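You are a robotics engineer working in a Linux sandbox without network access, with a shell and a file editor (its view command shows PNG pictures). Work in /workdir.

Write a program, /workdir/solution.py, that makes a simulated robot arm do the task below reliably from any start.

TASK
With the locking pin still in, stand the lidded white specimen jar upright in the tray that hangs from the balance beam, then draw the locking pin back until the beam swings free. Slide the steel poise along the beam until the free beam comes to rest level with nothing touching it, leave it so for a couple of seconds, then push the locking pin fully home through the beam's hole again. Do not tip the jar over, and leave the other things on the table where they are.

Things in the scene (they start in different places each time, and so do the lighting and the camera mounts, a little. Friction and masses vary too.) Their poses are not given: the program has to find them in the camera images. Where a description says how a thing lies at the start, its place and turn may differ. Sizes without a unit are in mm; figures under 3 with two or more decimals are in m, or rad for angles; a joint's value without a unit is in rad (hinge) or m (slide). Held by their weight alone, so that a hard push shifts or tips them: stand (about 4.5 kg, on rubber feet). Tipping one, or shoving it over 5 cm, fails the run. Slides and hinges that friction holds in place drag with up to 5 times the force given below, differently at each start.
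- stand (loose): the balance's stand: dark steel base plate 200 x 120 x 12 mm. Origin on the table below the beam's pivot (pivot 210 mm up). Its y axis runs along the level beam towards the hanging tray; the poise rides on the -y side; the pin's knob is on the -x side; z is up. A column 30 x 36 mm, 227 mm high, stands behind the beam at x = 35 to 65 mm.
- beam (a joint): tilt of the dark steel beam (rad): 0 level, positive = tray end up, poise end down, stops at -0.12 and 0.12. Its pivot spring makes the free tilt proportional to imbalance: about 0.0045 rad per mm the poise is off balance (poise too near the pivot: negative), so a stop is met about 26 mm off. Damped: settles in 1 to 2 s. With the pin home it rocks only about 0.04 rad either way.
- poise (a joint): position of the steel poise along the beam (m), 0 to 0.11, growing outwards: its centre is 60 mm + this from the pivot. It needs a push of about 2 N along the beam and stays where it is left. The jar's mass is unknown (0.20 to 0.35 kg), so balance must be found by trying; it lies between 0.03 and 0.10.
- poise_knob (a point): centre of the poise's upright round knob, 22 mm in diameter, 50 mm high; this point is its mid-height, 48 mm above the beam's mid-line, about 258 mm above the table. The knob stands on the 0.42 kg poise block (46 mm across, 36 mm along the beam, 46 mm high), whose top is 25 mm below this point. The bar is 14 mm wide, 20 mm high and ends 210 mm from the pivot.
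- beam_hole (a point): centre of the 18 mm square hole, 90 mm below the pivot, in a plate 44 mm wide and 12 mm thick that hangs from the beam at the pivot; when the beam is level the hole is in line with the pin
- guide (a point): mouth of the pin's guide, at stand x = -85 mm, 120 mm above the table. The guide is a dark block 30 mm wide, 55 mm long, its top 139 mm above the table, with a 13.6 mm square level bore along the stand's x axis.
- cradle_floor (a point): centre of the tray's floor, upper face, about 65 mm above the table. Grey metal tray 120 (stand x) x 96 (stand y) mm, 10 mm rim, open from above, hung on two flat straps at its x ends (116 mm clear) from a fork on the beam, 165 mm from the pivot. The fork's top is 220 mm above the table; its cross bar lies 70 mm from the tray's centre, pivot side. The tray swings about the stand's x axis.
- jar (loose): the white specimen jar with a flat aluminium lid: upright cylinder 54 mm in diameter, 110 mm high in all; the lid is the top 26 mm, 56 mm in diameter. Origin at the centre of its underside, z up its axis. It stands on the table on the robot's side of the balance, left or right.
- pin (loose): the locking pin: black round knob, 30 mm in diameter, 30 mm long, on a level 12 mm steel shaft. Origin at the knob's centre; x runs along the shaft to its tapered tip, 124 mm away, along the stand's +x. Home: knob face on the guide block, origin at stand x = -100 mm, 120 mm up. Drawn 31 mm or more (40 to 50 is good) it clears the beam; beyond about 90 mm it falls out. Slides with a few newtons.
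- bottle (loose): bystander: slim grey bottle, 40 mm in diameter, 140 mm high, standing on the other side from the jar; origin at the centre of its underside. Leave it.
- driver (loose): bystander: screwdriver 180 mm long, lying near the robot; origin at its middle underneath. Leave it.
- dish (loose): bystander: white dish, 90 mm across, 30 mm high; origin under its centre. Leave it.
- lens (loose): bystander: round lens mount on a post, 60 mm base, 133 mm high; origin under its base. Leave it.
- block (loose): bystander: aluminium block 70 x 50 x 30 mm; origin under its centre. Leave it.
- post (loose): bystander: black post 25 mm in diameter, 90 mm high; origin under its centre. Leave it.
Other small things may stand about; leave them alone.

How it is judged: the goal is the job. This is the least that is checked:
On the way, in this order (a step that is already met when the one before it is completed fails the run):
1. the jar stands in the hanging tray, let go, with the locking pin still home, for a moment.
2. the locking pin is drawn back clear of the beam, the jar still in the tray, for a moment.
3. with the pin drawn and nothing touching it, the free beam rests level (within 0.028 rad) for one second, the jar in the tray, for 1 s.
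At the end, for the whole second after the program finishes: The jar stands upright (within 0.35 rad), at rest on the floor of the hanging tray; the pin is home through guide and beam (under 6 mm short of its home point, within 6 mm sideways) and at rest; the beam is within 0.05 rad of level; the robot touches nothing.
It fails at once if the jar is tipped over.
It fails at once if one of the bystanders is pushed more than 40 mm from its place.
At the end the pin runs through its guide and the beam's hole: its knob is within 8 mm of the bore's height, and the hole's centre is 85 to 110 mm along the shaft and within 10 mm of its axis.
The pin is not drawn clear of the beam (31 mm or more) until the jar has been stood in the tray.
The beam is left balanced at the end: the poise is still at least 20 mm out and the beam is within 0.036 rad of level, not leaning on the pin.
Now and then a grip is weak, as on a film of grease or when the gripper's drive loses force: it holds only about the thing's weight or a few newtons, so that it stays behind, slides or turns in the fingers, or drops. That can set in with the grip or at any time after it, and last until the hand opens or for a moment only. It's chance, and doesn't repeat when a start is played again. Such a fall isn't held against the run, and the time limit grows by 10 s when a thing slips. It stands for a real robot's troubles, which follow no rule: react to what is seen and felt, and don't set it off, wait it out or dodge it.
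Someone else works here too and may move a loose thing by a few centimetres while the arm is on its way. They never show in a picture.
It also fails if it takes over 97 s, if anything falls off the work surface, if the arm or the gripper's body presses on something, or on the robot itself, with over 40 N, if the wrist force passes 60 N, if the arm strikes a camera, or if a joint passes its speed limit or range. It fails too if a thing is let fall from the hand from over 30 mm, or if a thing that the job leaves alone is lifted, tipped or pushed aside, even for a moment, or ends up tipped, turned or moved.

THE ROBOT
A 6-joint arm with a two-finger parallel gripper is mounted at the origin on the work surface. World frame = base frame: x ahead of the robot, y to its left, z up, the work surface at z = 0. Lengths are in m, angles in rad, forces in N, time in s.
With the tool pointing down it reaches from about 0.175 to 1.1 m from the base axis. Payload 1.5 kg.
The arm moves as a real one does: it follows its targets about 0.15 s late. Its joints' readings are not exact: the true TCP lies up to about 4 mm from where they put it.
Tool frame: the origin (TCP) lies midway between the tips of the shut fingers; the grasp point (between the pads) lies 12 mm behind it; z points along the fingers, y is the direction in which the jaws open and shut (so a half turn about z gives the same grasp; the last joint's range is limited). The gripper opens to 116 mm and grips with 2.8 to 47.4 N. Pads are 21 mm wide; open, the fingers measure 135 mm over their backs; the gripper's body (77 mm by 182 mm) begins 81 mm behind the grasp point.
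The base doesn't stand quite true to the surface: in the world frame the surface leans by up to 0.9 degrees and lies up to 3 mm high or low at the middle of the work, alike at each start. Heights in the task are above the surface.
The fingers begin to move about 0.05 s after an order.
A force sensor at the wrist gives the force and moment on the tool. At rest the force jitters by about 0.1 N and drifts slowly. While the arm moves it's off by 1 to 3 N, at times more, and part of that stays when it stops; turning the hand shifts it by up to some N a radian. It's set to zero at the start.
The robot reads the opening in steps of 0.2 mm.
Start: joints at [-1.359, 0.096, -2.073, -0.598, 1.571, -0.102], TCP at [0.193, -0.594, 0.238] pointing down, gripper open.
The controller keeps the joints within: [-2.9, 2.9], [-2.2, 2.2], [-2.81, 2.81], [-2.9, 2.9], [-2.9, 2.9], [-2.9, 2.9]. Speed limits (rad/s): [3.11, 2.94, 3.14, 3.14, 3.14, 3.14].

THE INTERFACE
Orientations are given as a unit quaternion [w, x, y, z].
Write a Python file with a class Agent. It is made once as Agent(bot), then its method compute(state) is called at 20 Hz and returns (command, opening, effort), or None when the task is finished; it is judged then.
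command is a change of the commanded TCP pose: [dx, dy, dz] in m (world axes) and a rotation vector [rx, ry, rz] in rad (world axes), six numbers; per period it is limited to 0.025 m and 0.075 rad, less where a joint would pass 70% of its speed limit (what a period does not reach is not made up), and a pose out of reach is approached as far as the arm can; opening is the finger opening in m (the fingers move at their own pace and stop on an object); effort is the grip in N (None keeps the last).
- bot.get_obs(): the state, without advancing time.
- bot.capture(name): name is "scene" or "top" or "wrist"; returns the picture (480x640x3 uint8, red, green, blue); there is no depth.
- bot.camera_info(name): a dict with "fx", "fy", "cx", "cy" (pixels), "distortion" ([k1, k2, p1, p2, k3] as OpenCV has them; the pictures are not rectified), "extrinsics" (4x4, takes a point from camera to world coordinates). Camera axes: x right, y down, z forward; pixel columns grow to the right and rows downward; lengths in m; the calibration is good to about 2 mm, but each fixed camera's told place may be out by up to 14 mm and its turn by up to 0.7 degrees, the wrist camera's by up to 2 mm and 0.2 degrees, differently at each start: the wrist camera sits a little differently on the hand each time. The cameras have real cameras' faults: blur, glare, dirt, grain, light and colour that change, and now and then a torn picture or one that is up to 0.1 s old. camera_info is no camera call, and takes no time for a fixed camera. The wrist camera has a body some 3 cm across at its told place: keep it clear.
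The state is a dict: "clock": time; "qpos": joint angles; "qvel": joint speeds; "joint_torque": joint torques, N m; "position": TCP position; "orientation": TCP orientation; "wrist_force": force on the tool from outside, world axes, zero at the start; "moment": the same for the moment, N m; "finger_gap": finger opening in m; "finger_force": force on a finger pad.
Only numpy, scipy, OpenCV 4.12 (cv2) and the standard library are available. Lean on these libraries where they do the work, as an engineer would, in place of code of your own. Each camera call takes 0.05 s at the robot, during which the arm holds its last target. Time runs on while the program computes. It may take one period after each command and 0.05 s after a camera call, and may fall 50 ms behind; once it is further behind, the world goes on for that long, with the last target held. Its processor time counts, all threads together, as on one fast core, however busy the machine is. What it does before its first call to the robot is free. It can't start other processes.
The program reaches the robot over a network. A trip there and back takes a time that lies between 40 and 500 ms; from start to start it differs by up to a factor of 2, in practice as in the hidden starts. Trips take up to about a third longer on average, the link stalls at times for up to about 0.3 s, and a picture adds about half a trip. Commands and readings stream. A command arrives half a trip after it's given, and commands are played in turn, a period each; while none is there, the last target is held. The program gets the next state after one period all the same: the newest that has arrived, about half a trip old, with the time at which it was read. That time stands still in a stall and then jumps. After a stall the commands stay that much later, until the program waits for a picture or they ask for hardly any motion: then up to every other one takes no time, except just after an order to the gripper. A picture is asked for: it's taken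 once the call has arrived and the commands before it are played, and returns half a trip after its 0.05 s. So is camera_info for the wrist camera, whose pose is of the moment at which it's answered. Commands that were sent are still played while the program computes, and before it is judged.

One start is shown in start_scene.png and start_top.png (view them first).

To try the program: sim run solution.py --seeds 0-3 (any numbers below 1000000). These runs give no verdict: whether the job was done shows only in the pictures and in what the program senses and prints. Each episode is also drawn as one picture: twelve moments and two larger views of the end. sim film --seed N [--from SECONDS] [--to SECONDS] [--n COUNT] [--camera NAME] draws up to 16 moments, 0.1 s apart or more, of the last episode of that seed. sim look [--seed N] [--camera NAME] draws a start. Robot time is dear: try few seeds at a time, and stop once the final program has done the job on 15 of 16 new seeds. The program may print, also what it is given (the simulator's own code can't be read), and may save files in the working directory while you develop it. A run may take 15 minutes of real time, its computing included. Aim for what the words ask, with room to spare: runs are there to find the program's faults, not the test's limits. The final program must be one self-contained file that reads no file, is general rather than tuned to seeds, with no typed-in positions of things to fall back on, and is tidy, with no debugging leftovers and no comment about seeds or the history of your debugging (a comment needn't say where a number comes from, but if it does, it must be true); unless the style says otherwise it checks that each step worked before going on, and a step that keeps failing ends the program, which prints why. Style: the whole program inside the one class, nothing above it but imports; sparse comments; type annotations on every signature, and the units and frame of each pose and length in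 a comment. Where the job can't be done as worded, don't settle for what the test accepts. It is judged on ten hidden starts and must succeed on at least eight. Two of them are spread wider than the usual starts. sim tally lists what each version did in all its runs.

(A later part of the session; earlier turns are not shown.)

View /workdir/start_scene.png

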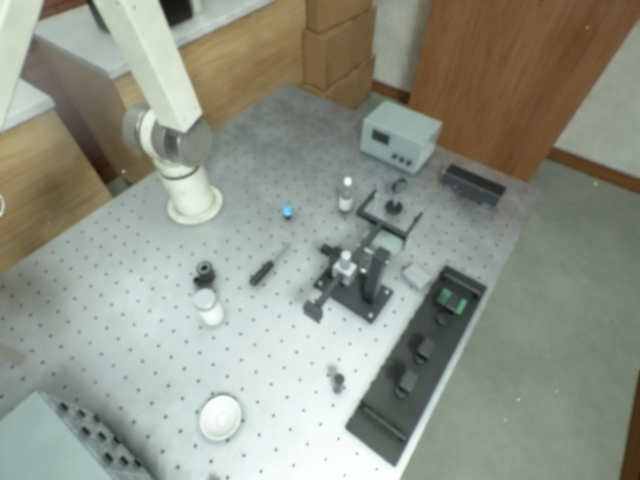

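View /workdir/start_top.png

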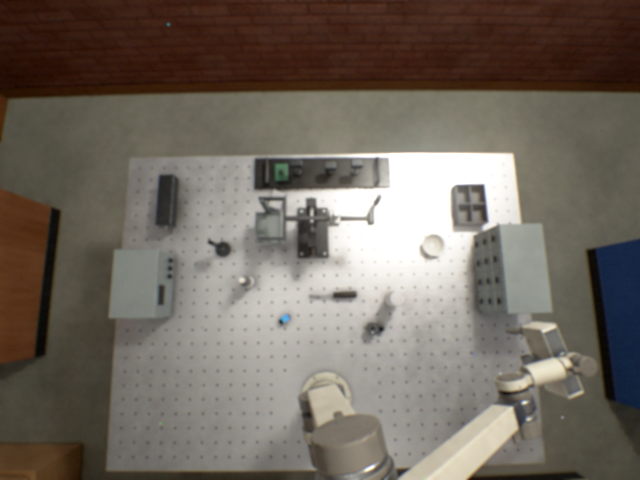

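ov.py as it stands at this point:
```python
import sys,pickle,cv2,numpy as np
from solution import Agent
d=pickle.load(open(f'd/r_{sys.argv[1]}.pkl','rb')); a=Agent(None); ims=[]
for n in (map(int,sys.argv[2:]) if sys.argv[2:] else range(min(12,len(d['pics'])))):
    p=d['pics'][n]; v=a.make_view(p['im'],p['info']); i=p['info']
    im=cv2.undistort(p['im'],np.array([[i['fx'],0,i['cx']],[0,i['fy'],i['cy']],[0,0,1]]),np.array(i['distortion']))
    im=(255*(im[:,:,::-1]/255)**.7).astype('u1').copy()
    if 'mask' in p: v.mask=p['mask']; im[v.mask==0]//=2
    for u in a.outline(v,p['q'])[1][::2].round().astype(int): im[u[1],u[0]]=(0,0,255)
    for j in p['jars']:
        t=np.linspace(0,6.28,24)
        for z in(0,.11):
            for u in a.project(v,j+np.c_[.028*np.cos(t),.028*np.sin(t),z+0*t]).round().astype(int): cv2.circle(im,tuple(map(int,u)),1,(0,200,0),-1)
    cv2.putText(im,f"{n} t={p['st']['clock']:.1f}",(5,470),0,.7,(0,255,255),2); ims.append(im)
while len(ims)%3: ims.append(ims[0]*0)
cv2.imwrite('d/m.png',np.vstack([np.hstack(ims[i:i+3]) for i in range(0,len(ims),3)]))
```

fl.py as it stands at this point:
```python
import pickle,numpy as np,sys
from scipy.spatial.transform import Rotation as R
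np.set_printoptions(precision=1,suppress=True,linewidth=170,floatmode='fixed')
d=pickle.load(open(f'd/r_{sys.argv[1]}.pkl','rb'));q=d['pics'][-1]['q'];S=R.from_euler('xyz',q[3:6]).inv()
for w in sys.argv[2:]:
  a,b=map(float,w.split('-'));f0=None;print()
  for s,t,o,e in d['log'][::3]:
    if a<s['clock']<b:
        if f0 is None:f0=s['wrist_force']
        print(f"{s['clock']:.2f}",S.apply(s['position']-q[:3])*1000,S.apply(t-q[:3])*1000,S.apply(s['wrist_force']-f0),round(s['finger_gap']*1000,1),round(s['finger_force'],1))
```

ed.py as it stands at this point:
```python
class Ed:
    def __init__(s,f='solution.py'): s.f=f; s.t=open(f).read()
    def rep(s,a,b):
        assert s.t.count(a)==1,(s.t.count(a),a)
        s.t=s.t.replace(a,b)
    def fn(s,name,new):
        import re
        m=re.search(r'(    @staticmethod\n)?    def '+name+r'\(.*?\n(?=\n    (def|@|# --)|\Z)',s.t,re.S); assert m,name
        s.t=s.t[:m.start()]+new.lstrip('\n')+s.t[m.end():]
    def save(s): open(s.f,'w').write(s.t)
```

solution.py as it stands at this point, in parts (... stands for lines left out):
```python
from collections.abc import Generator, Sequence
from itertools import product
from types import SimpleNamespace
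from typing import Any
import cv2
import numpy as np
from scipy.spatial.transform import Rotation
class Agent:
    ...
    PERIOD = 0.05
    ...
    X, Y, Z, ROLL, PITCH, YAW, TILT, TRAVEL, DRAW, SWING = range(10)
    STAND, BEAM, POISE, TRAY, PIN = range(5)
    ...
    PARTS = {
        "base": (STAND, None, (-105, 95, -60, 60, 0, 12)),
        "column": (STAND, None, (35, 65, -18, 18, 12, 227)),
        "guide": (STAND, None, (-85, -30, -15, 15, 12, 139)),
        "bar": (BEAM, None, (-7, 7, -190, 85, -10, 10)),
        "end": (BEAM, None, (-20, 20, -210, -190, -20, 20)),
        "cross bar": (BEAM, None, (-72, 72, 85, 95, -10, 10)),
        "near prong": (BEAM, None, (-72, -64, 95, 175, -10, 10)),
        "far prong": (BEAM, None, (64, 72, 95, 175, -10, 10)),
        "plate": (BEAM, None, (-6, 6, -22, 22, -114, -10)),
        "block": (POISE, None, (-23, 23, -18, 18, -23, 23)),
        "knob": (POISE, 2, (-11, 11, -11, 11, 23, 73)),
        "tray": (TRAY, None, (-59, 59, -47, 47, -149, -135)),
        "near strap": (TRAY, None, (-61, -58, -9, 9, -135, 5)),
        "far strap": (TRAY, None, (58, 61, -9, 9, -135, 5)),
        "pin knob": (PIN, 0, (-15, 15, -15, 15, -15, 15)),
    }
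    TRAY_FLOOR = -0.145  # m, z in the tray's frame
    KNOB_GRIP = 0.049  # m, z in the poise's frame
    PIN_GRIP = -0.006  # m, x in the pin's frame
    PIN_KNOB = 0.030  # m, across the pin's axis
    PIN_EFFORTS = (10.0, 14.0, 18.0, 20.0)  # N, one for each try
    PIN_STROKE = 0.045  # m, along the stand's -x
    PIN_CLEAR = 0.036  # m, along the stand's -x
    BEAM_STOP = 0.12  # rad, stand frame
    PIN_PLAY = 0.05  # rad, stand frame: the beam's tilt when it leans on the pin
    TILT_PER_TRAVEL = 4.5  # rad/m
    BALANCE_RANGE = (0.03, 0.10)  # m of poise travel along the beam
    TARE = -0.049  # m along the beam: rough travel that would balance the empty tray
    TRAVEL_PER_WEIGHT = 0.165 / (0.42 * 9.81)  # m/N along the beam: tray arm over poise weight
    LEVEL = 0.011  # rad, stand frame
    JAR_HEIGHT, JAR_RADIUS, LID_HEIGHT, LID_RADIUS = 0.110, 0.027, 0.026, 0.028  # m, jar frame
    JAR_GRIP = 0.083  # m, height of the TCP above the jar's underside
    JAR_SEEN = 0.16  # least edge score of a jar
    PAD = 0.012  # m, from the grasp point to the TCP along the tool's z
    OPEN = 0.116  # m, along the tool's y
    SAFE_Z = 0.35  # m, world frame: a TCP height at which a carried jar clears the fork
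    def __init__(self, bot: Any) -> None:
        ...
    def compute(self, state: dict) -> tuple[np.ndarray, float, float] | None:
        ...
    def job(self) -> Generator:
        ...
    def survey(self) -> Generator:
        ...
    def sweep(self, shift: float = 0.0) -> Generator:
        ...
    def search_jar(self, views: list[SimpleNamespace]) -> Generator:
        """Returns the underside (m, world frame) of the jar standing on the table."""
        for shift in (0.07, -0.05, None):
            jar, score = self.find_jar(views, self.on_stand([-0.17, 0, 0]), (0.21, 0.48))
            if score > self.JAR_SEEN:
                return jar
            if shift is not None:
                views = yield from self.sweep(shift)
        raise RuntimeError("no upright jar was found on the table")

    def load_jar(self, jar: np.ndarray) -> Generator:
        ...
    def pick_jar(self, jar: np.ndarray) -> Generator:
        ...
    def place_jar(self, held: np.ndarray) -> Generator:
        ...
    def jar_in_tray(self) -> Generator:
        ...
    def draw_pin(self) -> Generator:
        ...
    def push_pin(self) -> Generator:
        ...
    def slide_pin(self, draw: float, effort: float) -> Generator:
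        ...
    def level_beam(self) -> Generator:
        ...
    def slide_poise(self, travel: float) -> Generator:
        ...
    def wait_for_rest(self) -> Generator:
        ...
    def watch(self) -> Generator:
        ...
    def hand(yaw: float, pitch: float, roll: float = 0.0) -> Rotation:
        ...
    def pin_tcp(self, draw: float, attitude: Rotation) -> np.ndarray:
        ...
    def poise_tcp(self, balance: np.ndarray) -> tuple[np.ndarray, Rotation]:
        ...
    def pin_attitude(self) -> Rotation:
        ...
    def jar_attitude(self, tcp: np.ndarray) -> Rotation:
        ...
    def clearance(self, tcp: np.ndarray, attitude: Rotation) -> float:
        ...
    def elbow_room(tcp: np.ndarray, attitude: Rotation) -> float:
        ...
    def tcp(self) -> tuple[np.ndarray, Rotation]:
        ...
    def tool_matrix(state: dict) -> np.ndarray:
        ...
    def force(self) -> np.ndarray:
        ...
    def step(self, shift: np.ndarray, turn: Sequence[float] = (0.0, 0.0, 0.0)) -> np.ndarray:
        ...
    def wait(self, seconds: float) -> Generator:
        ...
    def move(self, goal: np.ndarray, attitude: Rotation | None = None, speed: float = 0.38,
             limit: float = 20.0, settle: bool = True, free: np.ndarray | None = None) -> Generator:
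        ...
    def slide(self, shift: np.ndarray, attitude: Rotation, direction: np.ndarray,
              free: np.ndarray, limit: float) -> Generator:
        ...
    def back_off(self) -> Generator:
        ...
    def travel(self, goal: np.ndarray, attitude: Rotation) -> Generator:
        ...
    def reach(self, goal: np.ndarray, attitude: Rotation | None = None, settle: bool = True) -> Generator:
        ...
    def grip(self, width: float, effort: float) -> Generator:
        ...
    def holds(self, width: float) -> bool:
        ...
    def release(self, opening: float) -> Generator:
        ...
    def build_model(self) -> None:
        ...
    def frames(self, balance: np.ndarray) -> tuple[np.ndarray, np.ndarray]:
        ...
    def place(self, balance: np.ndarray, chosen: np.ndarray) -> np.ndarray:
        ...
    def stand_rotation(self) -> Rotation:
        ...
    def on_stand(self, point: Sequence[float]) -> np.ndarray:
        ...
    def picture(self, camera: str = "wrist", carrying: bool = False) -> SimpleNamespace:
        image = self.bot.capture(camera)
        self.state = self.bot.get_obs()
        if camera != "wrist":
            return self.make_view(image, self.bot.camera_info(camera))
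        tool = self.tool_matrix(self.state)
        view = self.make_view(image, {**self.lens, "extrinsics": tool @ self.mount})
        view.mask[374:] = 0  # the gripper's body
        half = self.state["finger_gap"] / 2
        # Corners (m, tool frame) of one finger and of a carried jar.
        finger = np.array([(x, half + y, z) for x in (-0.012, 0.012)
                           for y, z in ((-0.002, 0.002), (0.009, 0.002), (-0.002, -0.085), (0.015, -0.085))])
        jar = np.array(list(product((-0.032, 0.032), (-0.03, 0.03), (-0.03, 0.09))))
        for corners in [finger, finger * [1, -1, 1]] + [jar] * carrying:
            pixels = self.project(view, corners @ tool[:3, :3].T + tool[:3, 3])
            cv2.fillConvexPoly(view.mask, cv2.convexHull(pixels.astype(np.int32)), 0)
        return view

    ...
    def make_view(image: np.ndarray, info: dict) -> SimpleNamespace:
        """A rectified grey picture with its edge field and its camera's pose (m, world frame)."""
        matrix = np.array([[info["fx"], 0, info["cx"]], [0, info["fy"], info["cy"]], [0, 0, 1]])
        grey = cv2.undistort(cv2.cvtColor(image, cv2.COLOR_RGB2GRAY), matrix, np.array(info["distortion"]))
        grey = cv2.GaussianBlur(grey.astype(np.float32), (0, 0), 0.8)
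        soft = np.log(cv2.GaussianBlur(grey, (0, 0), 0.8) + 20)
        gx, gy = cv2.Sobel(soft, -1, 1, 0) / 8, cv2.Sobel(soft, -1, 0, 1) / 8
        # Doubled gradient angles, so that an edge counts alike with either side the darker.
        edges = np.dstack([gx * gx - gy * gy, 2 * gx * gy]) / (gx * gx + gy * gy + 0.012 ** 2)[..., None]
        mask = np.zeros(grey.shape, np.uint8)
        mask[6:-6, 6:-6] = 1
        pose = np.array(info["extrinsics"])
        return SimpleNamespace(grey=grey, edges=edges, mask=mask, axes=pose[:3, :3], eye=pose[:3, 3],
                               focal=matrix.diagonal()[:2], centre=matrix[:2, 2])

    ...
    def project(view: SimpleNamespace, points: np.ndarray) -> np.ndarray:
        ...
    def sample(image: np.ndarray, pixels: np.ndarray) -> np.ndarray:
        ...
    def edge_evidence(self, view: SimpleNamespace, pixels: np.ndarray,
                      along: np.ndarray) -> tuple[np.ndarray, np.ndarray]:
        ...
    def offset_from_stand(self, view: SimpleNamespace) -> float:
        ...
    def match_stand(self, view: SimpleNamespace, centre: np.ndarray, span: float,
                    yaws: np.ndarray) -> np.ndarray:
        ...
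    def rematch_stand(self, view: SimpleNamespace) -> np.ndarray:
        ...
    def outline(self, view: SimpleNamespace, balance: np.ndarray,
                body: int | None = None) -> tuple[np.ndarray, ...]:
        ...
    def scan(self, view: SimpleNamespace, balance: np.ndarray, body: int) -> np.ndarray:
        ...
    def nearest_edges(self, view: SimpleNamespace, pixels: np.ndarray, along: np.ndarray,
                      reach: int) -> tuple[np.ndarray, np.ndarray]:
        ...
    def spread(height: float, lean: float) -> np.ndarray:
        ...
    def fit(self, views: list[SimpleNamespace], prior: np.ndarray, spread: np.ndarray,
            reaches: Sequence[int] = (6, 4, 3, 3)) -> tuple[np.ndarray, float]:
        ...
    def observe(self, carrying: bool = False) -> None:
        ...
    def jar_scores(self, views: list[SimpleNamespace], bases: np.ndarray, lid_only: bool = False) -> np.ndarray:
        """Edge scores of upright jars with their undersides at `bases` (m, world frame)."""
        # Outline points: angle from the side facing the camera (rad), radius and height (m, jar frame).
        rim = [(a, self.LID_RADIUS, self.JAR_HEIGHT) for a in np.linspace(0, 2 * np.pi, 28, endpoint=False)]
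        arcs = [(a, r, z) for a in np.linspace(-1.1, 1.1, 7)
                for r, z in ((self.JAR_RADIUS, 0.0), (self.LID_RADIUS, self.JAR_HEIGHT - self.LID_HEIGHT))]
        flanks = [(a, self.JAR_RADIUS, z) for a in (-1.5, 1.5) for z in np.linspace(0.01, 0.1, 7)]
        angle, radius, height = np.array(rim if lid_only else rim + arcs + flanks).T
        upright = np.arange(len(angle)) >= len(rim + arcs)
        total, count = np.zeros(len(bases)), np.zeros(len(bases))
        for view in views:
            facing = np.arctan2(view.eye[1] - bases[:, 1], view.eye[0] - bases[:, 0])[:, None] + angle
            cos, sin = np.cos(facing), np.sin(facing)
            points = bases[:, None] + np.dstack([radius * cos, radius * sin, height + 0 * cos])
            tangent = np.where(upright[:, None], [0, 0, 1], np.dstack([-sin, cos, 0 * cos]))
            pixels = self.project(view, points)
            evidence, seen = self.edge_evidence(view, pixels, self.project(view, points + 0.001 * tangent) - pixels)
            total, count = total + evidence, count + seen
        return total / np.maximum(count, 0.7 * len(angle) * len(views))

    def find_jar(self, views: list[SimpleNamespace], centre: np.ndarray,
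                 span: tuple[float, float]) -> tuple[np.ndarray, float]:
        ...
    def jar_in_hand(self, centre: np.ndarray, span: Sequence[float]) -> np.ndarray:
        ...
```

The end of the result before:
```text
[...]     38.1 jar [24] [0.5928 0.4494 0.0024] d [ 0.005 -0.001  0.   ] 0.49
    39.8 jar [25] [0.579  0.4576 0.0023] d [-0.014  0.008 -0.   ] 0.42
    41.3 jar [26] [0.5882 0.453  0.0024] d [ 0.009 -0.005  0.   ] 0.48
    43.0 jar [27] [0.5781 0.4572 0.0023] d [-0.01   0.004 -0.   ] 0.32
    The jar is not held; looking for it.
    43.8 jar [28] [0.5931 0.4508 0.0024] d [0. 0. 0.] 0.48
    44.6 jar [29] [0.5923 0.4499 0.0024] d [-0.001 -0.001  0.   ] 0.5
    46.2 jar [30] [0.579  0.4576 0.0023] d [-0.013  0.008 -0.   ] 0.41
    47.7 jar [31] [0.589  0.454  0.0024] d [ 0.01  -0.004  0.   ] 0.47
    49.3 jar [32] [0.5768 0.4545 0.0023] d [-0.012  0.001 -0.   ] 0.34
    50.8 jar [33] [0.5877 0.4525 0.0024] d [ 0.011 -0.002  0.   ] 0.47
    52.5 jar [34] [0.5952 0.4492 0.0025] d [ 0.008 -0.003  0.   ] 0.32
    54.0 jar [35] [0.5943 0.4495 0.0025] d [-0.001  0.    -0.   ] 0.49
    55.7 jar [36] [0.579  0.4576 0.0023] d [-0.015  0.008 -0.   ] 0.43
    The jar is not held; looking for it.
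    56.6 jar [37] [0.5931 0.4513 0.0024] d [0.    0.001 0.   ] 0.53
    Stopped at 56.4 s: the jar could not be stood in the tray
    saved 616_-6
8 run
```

```bash
cd /workdir; python3 ov.py 616_-6 0 1 2 3 4 6
```

View /workdir/d/m.png

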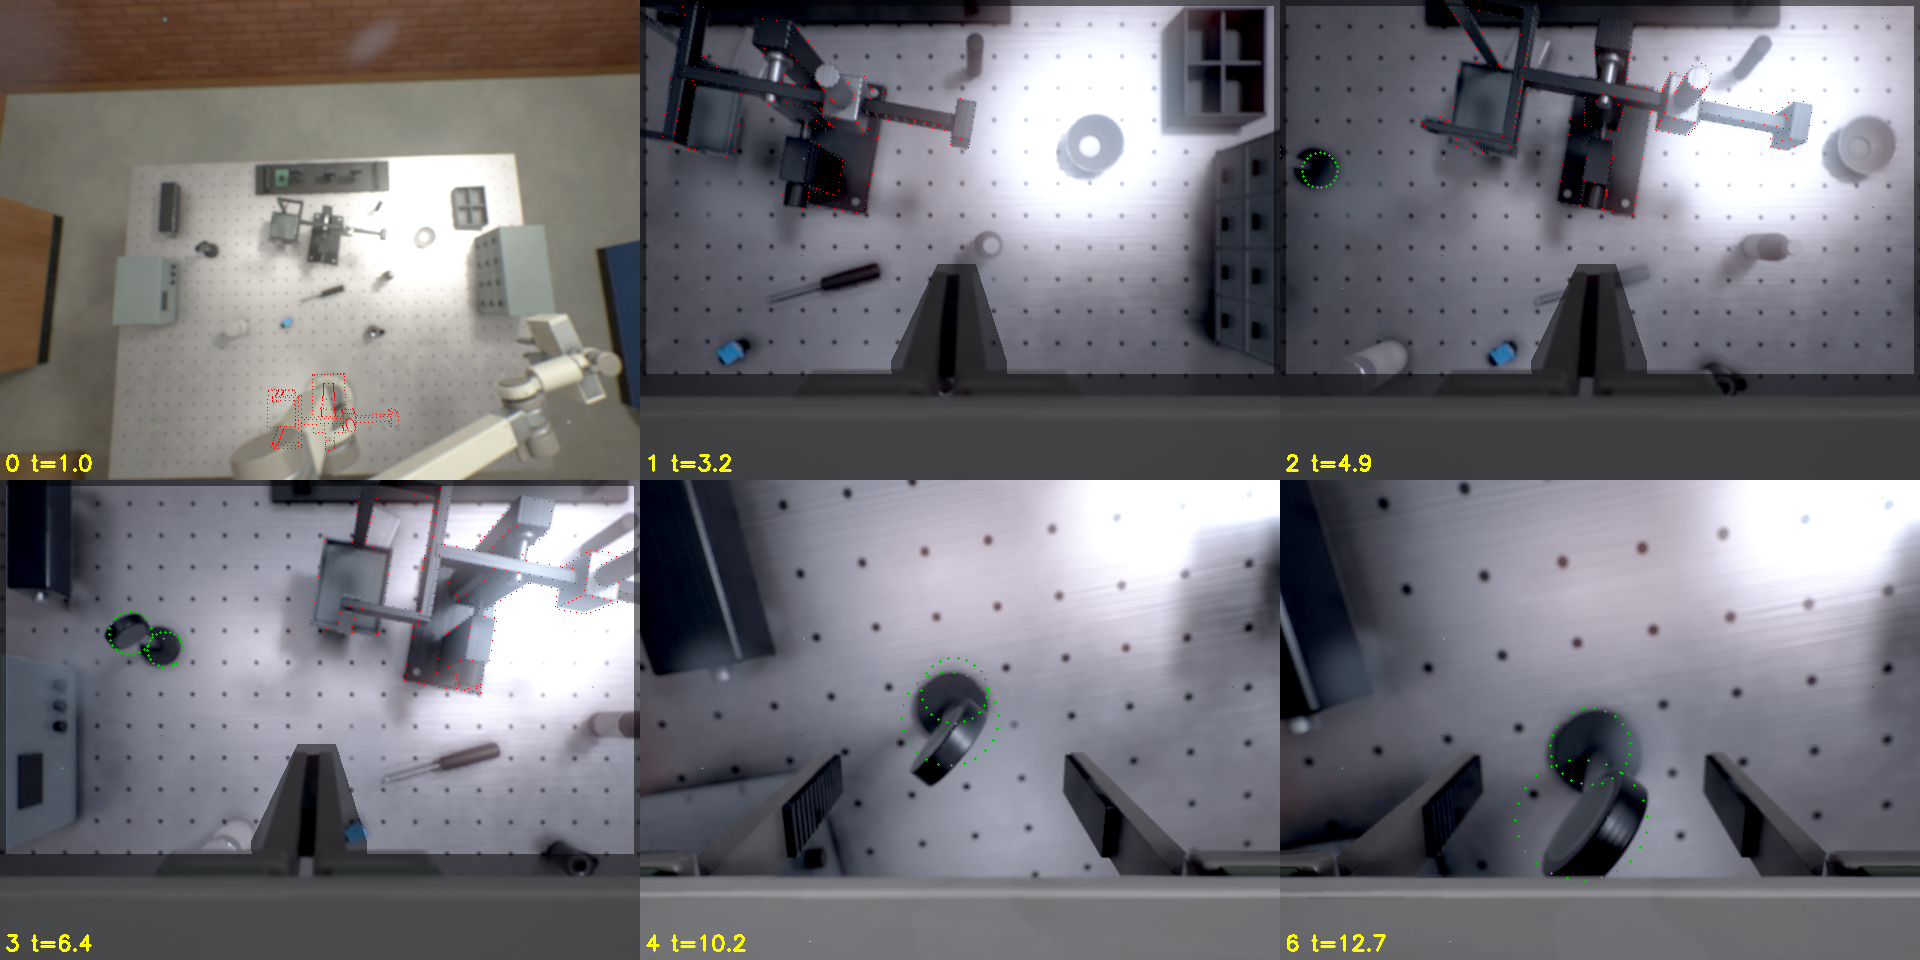

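```bash
cd /workdir; python3 fl.py 563_44 16-20; python3 - <<'E'
from ed import Ed
e=Ed()
e.rep('''        # Doubled gradient angles, so that an edge counts alike with either side the darker.
        edges = np.dstack([gx * gx - gy * gy, 2 * gx * gy]) / (gx * gx + gy * gy + 0.012 ** 2)[..., None]
''','''        peak = cv2.dilate(gx * gx + gy * gy, np.ones((5, 5), np.uint8))
        # Doubled gradient angles, so that an edge counts alike with either side the darker.
        edges = np.dstack([gx * gx - gy * gy, 2 * gx * gy]) / (peak + 0.008 ** 2)[..., None]
        surround = cv2.resize(cv2.medianBlur(grey[::4, ::4].astype(np.uint8), 41), grey.shape[::-1])
        pale = np.clip(4 * (grey + 5) / (surround + 5.0) - 1.4, 0, 1).astype(np.float32)
''')
e.rep("edges=edges, mask","edges=edges, pale=pale, mask")
e.rep('''        view = self.make_view(image, {**self.lens, "extrinsics": tool @ self.mount})
''','''        view = self.make_view(image, {**self.lens, "extrinsics": tool @ self.mount})
''')
e.rep('''            total, count = total + evidence, count + seen
''','''            inside = self.project(view, 0.6 * points[:, ::2] + 0.4 * (bases + [0, 0, self.JAR_HEIGHT])[:, None])
            total, count = total + evidence * self.sample(view.pale, inside).mean(1), count + seen
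''')
e.save()
E
cat > jt.py <<'E'
import glob,pickle,numpy as np,time
from itertools import product
from solution import Agent
np.set_printoptions(precision=3,suppress=True)
class B:
    def capture(s,c): return s.p['im']
    def get_obs(s): return s.p['st']
def load(f):
    d=pickle.load(open(f,'rb')); b=B(); a=Agent(b); a.lens=d['lens']; a.mount=d['mount']
    def view(n): b.p=d['pics'][n]; return a.picture()
    return d,a,view
if __name__=='__main__':
  for f in sorted(glob.glob('d/r_*.pkl')):
    d,a,view=load(f); P=d['pics']; a.balance=P[1]['q']; vs=[view(i) for i in(1,2,3)]
    g=np.array(list(product(np.arange(-.45,.04,.004),np.arange(-.55,.55,.004),[0]))); bs=a.on_stand(g)
    sc=np.concatenate([a.jar_scores(vs,c) for c in np.array_split(bs,32)])
    k=sc.argmax(); j,s=a.find_jar(vs,bs[k],(.01,.01)); far=np.linalg.norm(bs-j,axis=1)>.05; o=bs[far][sc[far].argmax()]
    out=[]
    for n,p in enumerate(P[:14]):
        if n>3 and p['jars']:
            v=view(n); jj,ss=a.find_jar([v],p['jars'][0],(.05,.05)); gg=p['jars'][0]+np.array(list(product(*[np.arange(-.07,.07,.002)]*2,[0]))); s2=a.jar_scores([v],gg)
            out.append(f"{ss:.2f}/{s2[np.linalg.norm(gg-jj,axis=1)>.012].max():.2f}({np.linalg.norm(jj-p['jars'][0])*1000:.0f})")
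    print(f[4:-4],j[:2],f"{sc.max():.2f} {s:.2f} other {sc[far].max():.2f}",o[:2],*out)
E
OMP_NUM_THREADS=1 python3 jt.py
```

```text

16.05 [  0.3 163.7 348.4] [ -1.4 164.2 330.2] [0.0 0.0 0.0] 55.3 35.0
16.20 [  3.7 165.3 345.6] [ -1.5 164.2 324.5] [0.5 0.1 1.5] 55.3 35.0
16.35 [  0.0 163.8 330.9] [ -1.5 164.1 298.6] [ 0.5 -0.5  0.1] 55.3 35.0
16.49 [  0.5 164.2 317.8] [ -1.5 164.1 268.6] [-0.4 -0.7  1.0] 55.3 35.0
16.63 [ -0.1 164.3 291.5] [ -1.6 164.1 238.6] [-0.3  0.7  0.2] 55.3 35.0
16.79 [ -0.8 164.4 259.0] [ -1.6 164.0 208.6] [-0.6 -0.7 -0.3] 55.3 35.0
16.93 [ -0.8 164.4 232.3] [ -1.6 164.0 179.5] [ 0.2  0.5 -0.1] 55.3 35.0
17.07 [ -0.7 164.2 202.3] [ -1.6 164.0 168.6] [ 0.1 -0.8 -0.7] 55.3 35.0
17.25 [ -2.2 163.4 173.4] [ -1.6 164.0 164.6] [-0.1 -0.6 -1.2] 55.3 35.0
17.38 [ -1.8 163.5 168.4] [ -1.6 164.0 158.6] [-0.3 -0.3 -0.2] 55.3 35.0
17.54 [ -0.3 164.1 165.4] [ -1.6 164.0 152.6] [0.5 0.0 0.1] 55.3 35.0
17.63 [ -0.8 163.9 161.1] [ -1.6 164.0 146.6] [ 0.5 -0.3  0.1] 55.3 35.0
17.63 [ -0.8 163.9 161.1] [ -1.6 163.9 142.6] [ 0.5 -0.3  0.1] 55.3 35.0
18.00 [ -1.4 163.6 149.4] [ -1.6 163.9 141.3] [ 0.2 -0.1  1.2] 55.3 35.0
18.15 [ -0.9 163.8 147.3] [ -1.6 163.9 139.3] [-0.1 -0.4  1.7] 55.3 35.0
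18.29 [ -1.5 163.6 143.5] [ -1.6 163.9 138.6] [ 0.3 -0.2  1.2] 55.3 35.0
18.44 [ -1.5 163.6 141.8] [ -1.6 163.9 138.6] [-0.1 -0.5  1.3] 55.3 35.0
18.54 [ -1.5 163.7 140.6] [ -1.6 163.9 138.6] [ 0.0 -0.5  2.0] 55.3 35.0
18.74 [ -1.6 163.6 139.4] [ -1.6 163.9 138.6] [ 0.2 -0.3  1.5] 55.3 35.0
18.90 [ -1.4 163.7 139.5] [ -1.6 163.9 138.6] [ 0.2 -0.2  2.4] 59.0 0.0
19.04 [ -1.4 163.7 139.5] [ -1.6 163.9 138.6] [ 0.1 -0.1  2.2] 76.1 0.0
19.19 [ -1.4 163.7 139.5] [ -1.6 163.9 141.5] [ 0.1 -0.0  2.4] 84.7 0.0
19.33 [ -1.2 163.3 139.5] [ -1.6 164.0 154.2] [ 0.2 -0.1  2.2] 85.1 0.0
19.50 [ -3.5 162.2 142.4] [ -1.6 164.0 167.5] [ 0.1 -0.1  1.3] 85.1 0.0
19.65 [ -4.8 161.4 156.0] [ -1.6 164.0 178.0] [ 0.5 -0.6  2.1] 85.1 0.0
19.79 [ -1.8 162.6 172.1] [ -1.6 164.0 182.3] [ 0.7 -0.0  2.3] 85.1 0.0
19.94 [ -0.7 162.9 180.2] [ -1.6 164.0 216.8] [ 0.4 -0.2  2.2] 85.1 0.0
510_-119 [0.443 0.239] 0.29 0.32 other 0.17 [ 0.395 -0.303] 0.35/0.24(1) 0.38/0.28(1) 0.41/0.24(1) 0.35/0.23(1)
511_-119 [0.443 0.239] 0.29 0.32 other 0.17 [ 0.395 -0.303] 0.35/0.25(1) 0.37/0.26(2) 0.43/0.22(1) 0.32/0.24(1)
531_49 [0.496 0.382] 0.27 0.31 other 0.16 [0.507 0.252] 0.38/0.24(1) 0.37/0.22(0) 0.34/0.20(0)
555_40 [0.329 0.281] 0.20 0.21 other 0.17 [ 0.532 -0.378] 0.45/0.24(1) 0.34/0.28(1) 0.35/0.21(0) 0.33/0.23(1)
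556_22 [0.317 0.344] 0.31 0.34 other 0.20 [0.502 0.203] 0.38/0.20(0) 0.29/0.23(2) 0.32/0.22(1)
558_-108 [0.432 0.197] 0.27 0.28 other 0.21 [ 0.446 -0.338] 0.33/0.23(2) 0.29/0.18(1) 0.37/0.19(0) 0.38/0.21(1) 0.32/0.17(0)
559_-108 [0.433 0.198] 0.27 0.28 other 0.21 [ 0.446 -0.338] 0.35/0.20(2) 0.28/0.19(1) 0.22/0.21(1)
559_-109 [0.432 0.197] 0.27 0.28 other 0.20 [ 0.446 -0.318] 0.35/0.23(0) 0.32/0.17(1) 0.24/0.18(0)
563_44 [0.481 0.334] 0.26 0.32 other 0.16 [0.414 0.01 ] 0.36/0.15(1) 0.38/0.17(0) 0.36/0.19(1)
588_58 [0.416 0.223] 0.31 0.35 other 0.19 [ 0.512 -0.366] 0.44/0.15(0) 0.39/0.18(1) 0.40/0.19(2)
596_48 [ 0.434 -0.316] 0.34 0.37 other 0.18 [ 0.58  -0.333] 0.38/0.19(0) 0.41/0.19(1) 0.46/0.21(0) 0.43/0.20(0) 0.42/0.21(0)
604_96 [0.467 0.362] 0.29 0.33 other 0.17 [0.517 0.289] 0.35/0.24(0) 0.34/0.22(1) 0.38/0.24(1)
608_41 [ 0.423 -0.23 ] 0.30 0.35 other 0.17 [ 0.503 -0.417] 0.36/0.27(2) 0.40/0.25(1) 0.32/0.26(0)
612_31 [ 0.403 -0.281] 0.18 0.18 other 0.17 [ 0.503 -0.377] 0.34/0.27(3) 0.25/0.23(57) 0.30/0.22(3) 0.30/0.24(3) 0.27/0.25(59)
616_-6 [0.276 0.334] 0.19 0.22 other 0.17 [0.57 0.19] 0.17/0.14(50) 0.18/0.17(50) 0.19/0.17(54) 0.20/0.14(50) 0.18/0.15(35) 0.16/0.18(50) 0.19/0.15(53) 0.17/0.20(51) 0.16/0.17(52) 0.21/0.17(55)
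633_-60 [ 0.332 -0.287] 0.32 0.35 other 0.21 [ 0.468 -0.072] 0.44/0.22(0) 0.35/0.29(0) 0.32/0.18(3)
635_-2 [ 0.465 -0.409] 0.28 0.35 other 0.17 [0.493 0.288] 0.36/0.21(2) 0.32/0.24(1) 0.36/0.24(0) 0.30/0.21(1)
658_159 [0.47  0.151] 0.31 0.31 other 0.22 [0.677 0.246] 0.26/0.22(1) 0.28/0.17(2) 0.41/0.20(0) 0.42/0.22(0)
662_-123 [ 0.471 -0.283] 0.34 0.36 other 0.19 [ 0.541 -0.324] 0.37/0.22(1) 0.38/0.21(2) 0.36/0.21(1) 0.27/0.20(2)
662_-124 [ 0.471 -0.283] 0.34 0.36 other 0.19 [ 0.541 -0.324] 0.36/0.22(1) 0.39/0.20(1) 0.36/0.22(0) 0.27/0.18(1)
```

```bash
cd /workdir; python3 ov.py 612_31 1 2 3 4 5 6; cp d/m.png d/m0.png; python3 ov.py 555_40 1 2 3 4 5 6; python3 -c "
import cv2,numpy as np
cv2.imwrite('d/m.png',np.vstack([cv2.imread('d/m0.png'),cv2.imread('d/m.png')]))"
```

View /workdir/d/m.png

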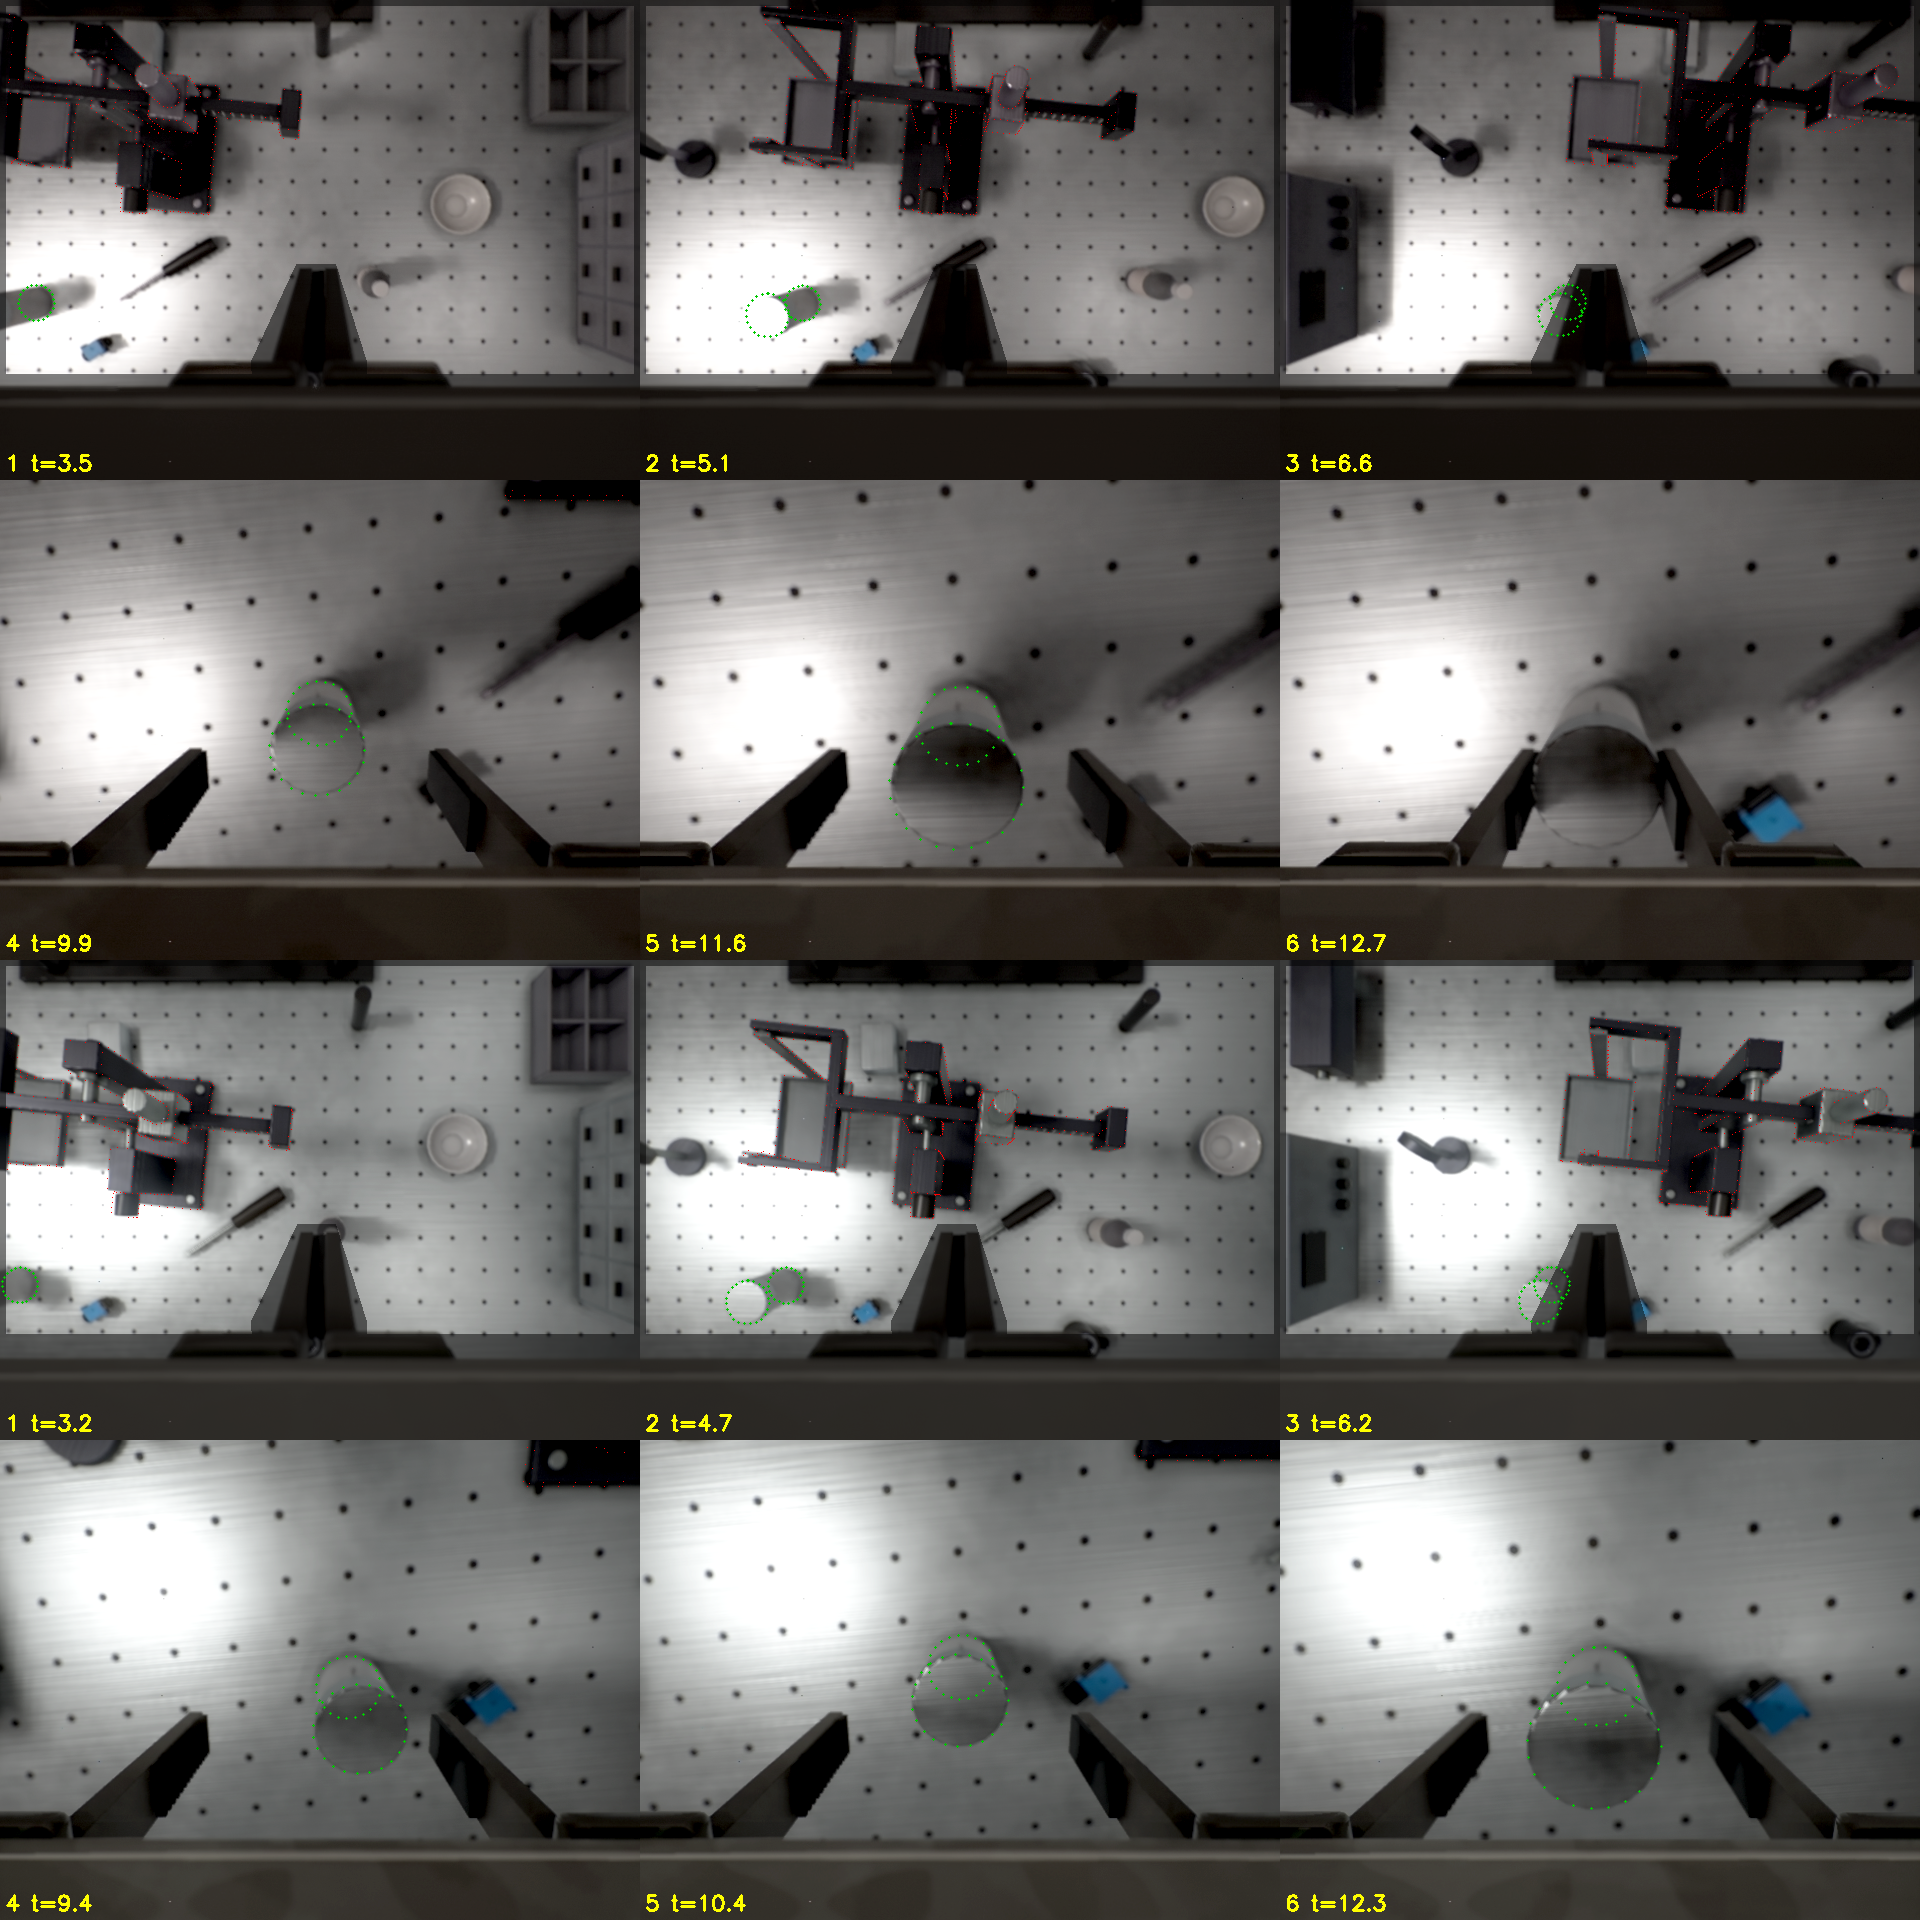

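```bash
cd /workdir; python3 - <<'E' && cat solution.py hook.py > dev2.py && cat >> dev2.py <<'E2' && sim run dev2.py --seeds 0,5,13,15-27 | grep -v -e drawn -e peaks -e printed
from ed import Ed
e=Ed()
e.fn('sweep','''
    def sweep(self, ahead: float = 0.42) -> Generator:
        """Returns four wrist views across the table, taken with the TCP at `ahead` (m, world x)."""
        self.opening = 0.0
        views = []
        for y in np.copysign(0.33, self.target[1]) * np.linspace(1, -1, 4):
            yield from self.travel(np.array([ahead, y, 0.52]), self.hand(0.0, 0.15))
            views.append(self.picture())
        return views
''')
e.rep("for shift in (0.07, -0.05, None):","for ahead in (0.33, 0.5, None):")
e.rep("""if shift is not None:
                views = yield from self.sweep(shift)""","""if ahead is not None:
                views = yield from self.sweep(ahead)""")
e.rep("self.on_stand([-0.17, 0, 0]), (0.21, 0.48))","self.on_stand([-0.22, 0, 0]), (0.26, 0.56))")
e.save()
E
    def load_jar(s,jar):
        raise RuntimeError('survey only')
        yield
Agent.compute.__globals__['PFX']=1
E2
ls d
```

```text
seed 0: ran (11.8 s, 2.62 s of it while the program computed)
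    7.8 fit [1, 2, 3, 4] [ 0.5583 -0.1081  0.0038  0.0005 -0.0169 -0.176   0.0559  0.0171 -0.0002 -0.0046] 0.71
    7.8 jar [1, 2, 3, 4] [0.4313 0.1964 0.001 ] d [0.09  0.266 0.001] 0.27
    Stopped at 7.6 s: survey only
    saved 558_-108
seed 5: ran (11.63 s, 2.0 s of it while the program computed)
    8.3 fit [1, 2, 3, 4] [ 0.6115  0.0288  0.0032 -0.0069 -0.0171 -0.0815  0.0563  0.0185 -0.0001 -0.001 ] 0.64
    8.3 jar [1, 2, 3, 4] [ 0.3571  0.2533 -0.0029] d [-0.035  0.207 -0.002] 0.23
    Stopped at 8.0 s: survey only
    saved 612_29
seed 13: ran (10.92 s, 1.59 s of it while the program computed)
    8.0 fit [1, 2, 3, 4] [ 0.5561  0.0388  0.0033 -0.0036 -0.019  -0.0897  0.0573  0.0172  0.     -0.0029] 0.69
    8.0 jar [1, 2, 3, 4] [ 0.3298  0.2822 -0.0022] d [-0.007  0.224 -0.001] 0.29
    Stopped at 7.8 s: survey only
    saved 556_39
seed 15: ran (12.4 s, 2.95 s of it while the program computed)
    8.2 fit [1, 2, 3, 4] [ 0.6159 -0.0064  0.005  -0.0012 -0.0103 -0.1683  0.0503  0.0185 -0.0001  0.009 ] 0.68
    8.2 jar [1, 2, 3, 4] [0.2783 0.3326 0.0006] d [-0.121  0.302 -0.002] 0.27
    Stopped at 8.0 s: survey only
    saved 616_-6
seed 16: ran (10.6 s, 1.37 s of it while the program computed)
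    7.9 fit [1, 2, 3, 4] [ 0.596   0.0167  0.0043 -0.0044 -0.0148 -0.0583  0.054   0.0155  0.0002  0.0077] 0.68
    7.9 jar [1, 2, 3, 4] [ 0.3661  0.4048 -0.0011] d [-0.01   0.375 -0.002] 0.34
    Stopped at 7.7 s: survey only
    saved 596_17
seed 17: ran (11.32 s, 2.33 s of it while the program computed)
    7.7 fit [1, 2, 3, 4] [ 0.6626 -0.0404  0.0061 -0.0084 -0.0159 -0.0532  0.0512  0.0007 -0.0007 -0.0014] 0.63
    7.7 jar [1, 2, 3, 4] [ 0.382   0.2539 -0.0009] d [-0.061  0.283 -0.004] 0.29
    Stopped at 7.5 s: survey only
    saved 663_-40
seed 18: ran (11.62 s, 2.03 s of it while the program computed)
    8.4 fit [1, 2, 3, 4] [ 0.5482 -0.017   0.0035 -0.0006 -0.0183 -0.1553  0.0471  0.0032  0.0007  0.0016] 0.67
    8.4 jar [1, 2, 3, 4] [ 0.399   0.2755 -0.0002] d [0.068 0.258 0.   ] 0.23
    Stopped at 8.2 s: survey only
    saved 548_-17
seed 19: ran (10.6 s, 1.23 s of it while the program computed)
    8.0 fit [1, 2, 3, 4] [ 0.6351 -0.0724  0.005   0.0004 -0.0168 -0.1642  0.0479  0.016  -0.0001  0.0028] 0.65
    8.0 jar [1, 2, 3, 4] [ 0.3705  0.2292 -0.0001] d [-0.048  0.266 -0.001] 0.34
    Stopped at 7.8 s: survey only
    saved 635_-72
seed 20: ran (12.22 s, 3.0 s of it while the program computed)
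    7.9 fit [1, 2, 3, 4] [ 0.5985 -0.1087  0.0047 -0.003  -0.0157  0.0038  0.0475  0.0091  0.0004  0.0055] 0.66
    7.9 jar [1, 2, 3, 4] [0.4263 0.1946 0.0011] d [ 0.048  0.304 -0.   ] 0.33
    Stopped at 7.7 s: survey only
    saved 598_-109
seed 21: ran (11.92 s, 2.97 s of it while the program computed)
    7.6 fit [1, 2, 3, 4] [ 0.6384 -0.1103  0.005  -0.0049 -0.0128 -0.1521  0.0489  0.0126 -0.0005  0.0059] 0.66
    7.6 jar [1, 2, 3, 4] [0.5231 0.3331 0.0007] d [ 0.102  0.41  -0.002] 0.34
    Stopped at 7.3 s: survey only
    saved 638_-110
seed 22: ran (11.4 s, 1.99 s of it while the program computed)
    8.1 fit [1, 2, 3, 4] [ 0.663  -0.0684  0.004  -0.008  -0.0115  0.0536  0.0489  0.0101 -0.0011  0.0039] 0.66
    8.1 jar [1, 2, 3, 4] [ 0.3522  0.3306 -0.0027] d [-0.091  0.411 -0.004] 0.28
    Stopped at 7.9 s: survey only
    saved 663_-68
seed 23: ran (10.54 s, 1.85 s of it while the program computed)
    7.5 fit [1, 2, 3, 4] [ 0.5767  0.1301  0.0024 -0.0017 -0.014  -0.1448  0.0576  0.0078  0.0001  0.0074] 0.68
    7.5 jar [1, 2, 3, 4] [ 0.507  -0.2903  0.003 ] d [ 0.148 -0.452  0.004] 0.33
    Stopped at 7.4 s: survey only
    saved 577_130
seed 24: ran (11.61 s, 2.37 s of it while the program computed)
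    7.9 fit [1, 2, 3, 4] [ 0.5452 -0.1048  0.0032 -0.0026 -0.0156 -0.0005  0.0579  0.0141 -0.0005 -0.0012] 0.68
    7.9 jar [1, 2, 3, 4] [ 0.4861 -0.2718  0.0027] d [ 0.161 -0.167  0.003] 0.37
    Stopped at 7.7 s: survey only
    saved 545_-105
seed 25: ran (11.79 s, 2.83 s of it while the program computed)
    7.6 fit [1, 2, 3, 4] [ 0.5255 -0.1249  0.0036 -0.0004 -0.0158 -0.0504  0.0455  0.005  -0.0002  0.0063] 0.69
    7.6 jar [1, 2, 3, 4] [0.405  0.2447 0.0012] d [0.099 0.359 0.001] 0.36
    Stopped at 7.4 s: survey only
    saved 525_-125
seed 26: ran (10.38 s, 1.51 s of it while the program computed)
    7.5 fit [1, 2, 3, 4] [ 0.6116 -0.0254  0.0042 -0.0044 -0.0155  0.0698  0.0452  0.0037  0.0007  0.0025] 0.69
    7.5 jar [1, 2, 3, 4] [ 0.507  -0.3516  0.0036] d [ 0.115 -0.311  0.003] 0.37
    Stopped at 7.4 s: survey only
    saved 612_-25
seed 27: ran (10.28 s, 1.38 s of it while the program computed)
    7.6 fit [1, 2, 3, 4] [ 0.5158 -0.13    0.0022 -0.0063 -0.0151 -0.0658  0.0514  0.0174 -0.0002  0.0062] 0.71
    7.6 jar [1, 2, 3, 4] [0.4994 0.0163 0.0009] d [0.203 0.132 0.002] 0.18
    Stopped at 7.5 s: survey only
    saved 516_-130
16 run
m.png
m0.png
m1.png
m2.png
p_scene.png
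p_top.png
p_wrist.png
r_510_-119.pkl
r_511_-119.pkl
r_516_-130.pkl
r_525_-125.pkl
r_531_49.pkl
r_545_-105.pkl
r_548_-17.pkl
r_555_40.pkl
r_556_22.pkl
r_556_39.pkl
r_558_-108.pkl
r_559_-108.pkl
r_559_-109.pkl
r_563_44.pkl
r_577_130.pkl
r_588_58.pkl
r_596_17.pkl
r_596_48.pkl
r_598_-109.pkl
r_604_96.pkl
r_608_41.pkl
r_612_-25.pkl
r_612_29.pkl
r_612_31.pkl
r_616_-6.pkl
r_633_-60.pkl
r_635_-2.pkl
r_635_-72.pkl
r_638_-110.pkl
r_658_159.pkl
r_662_-123.pkl
r_662_-124.pkl
r_663_-40.pkl
r_663_-68.pkl
sv0.pkl
sv1.pkl
sv2.pkl
```

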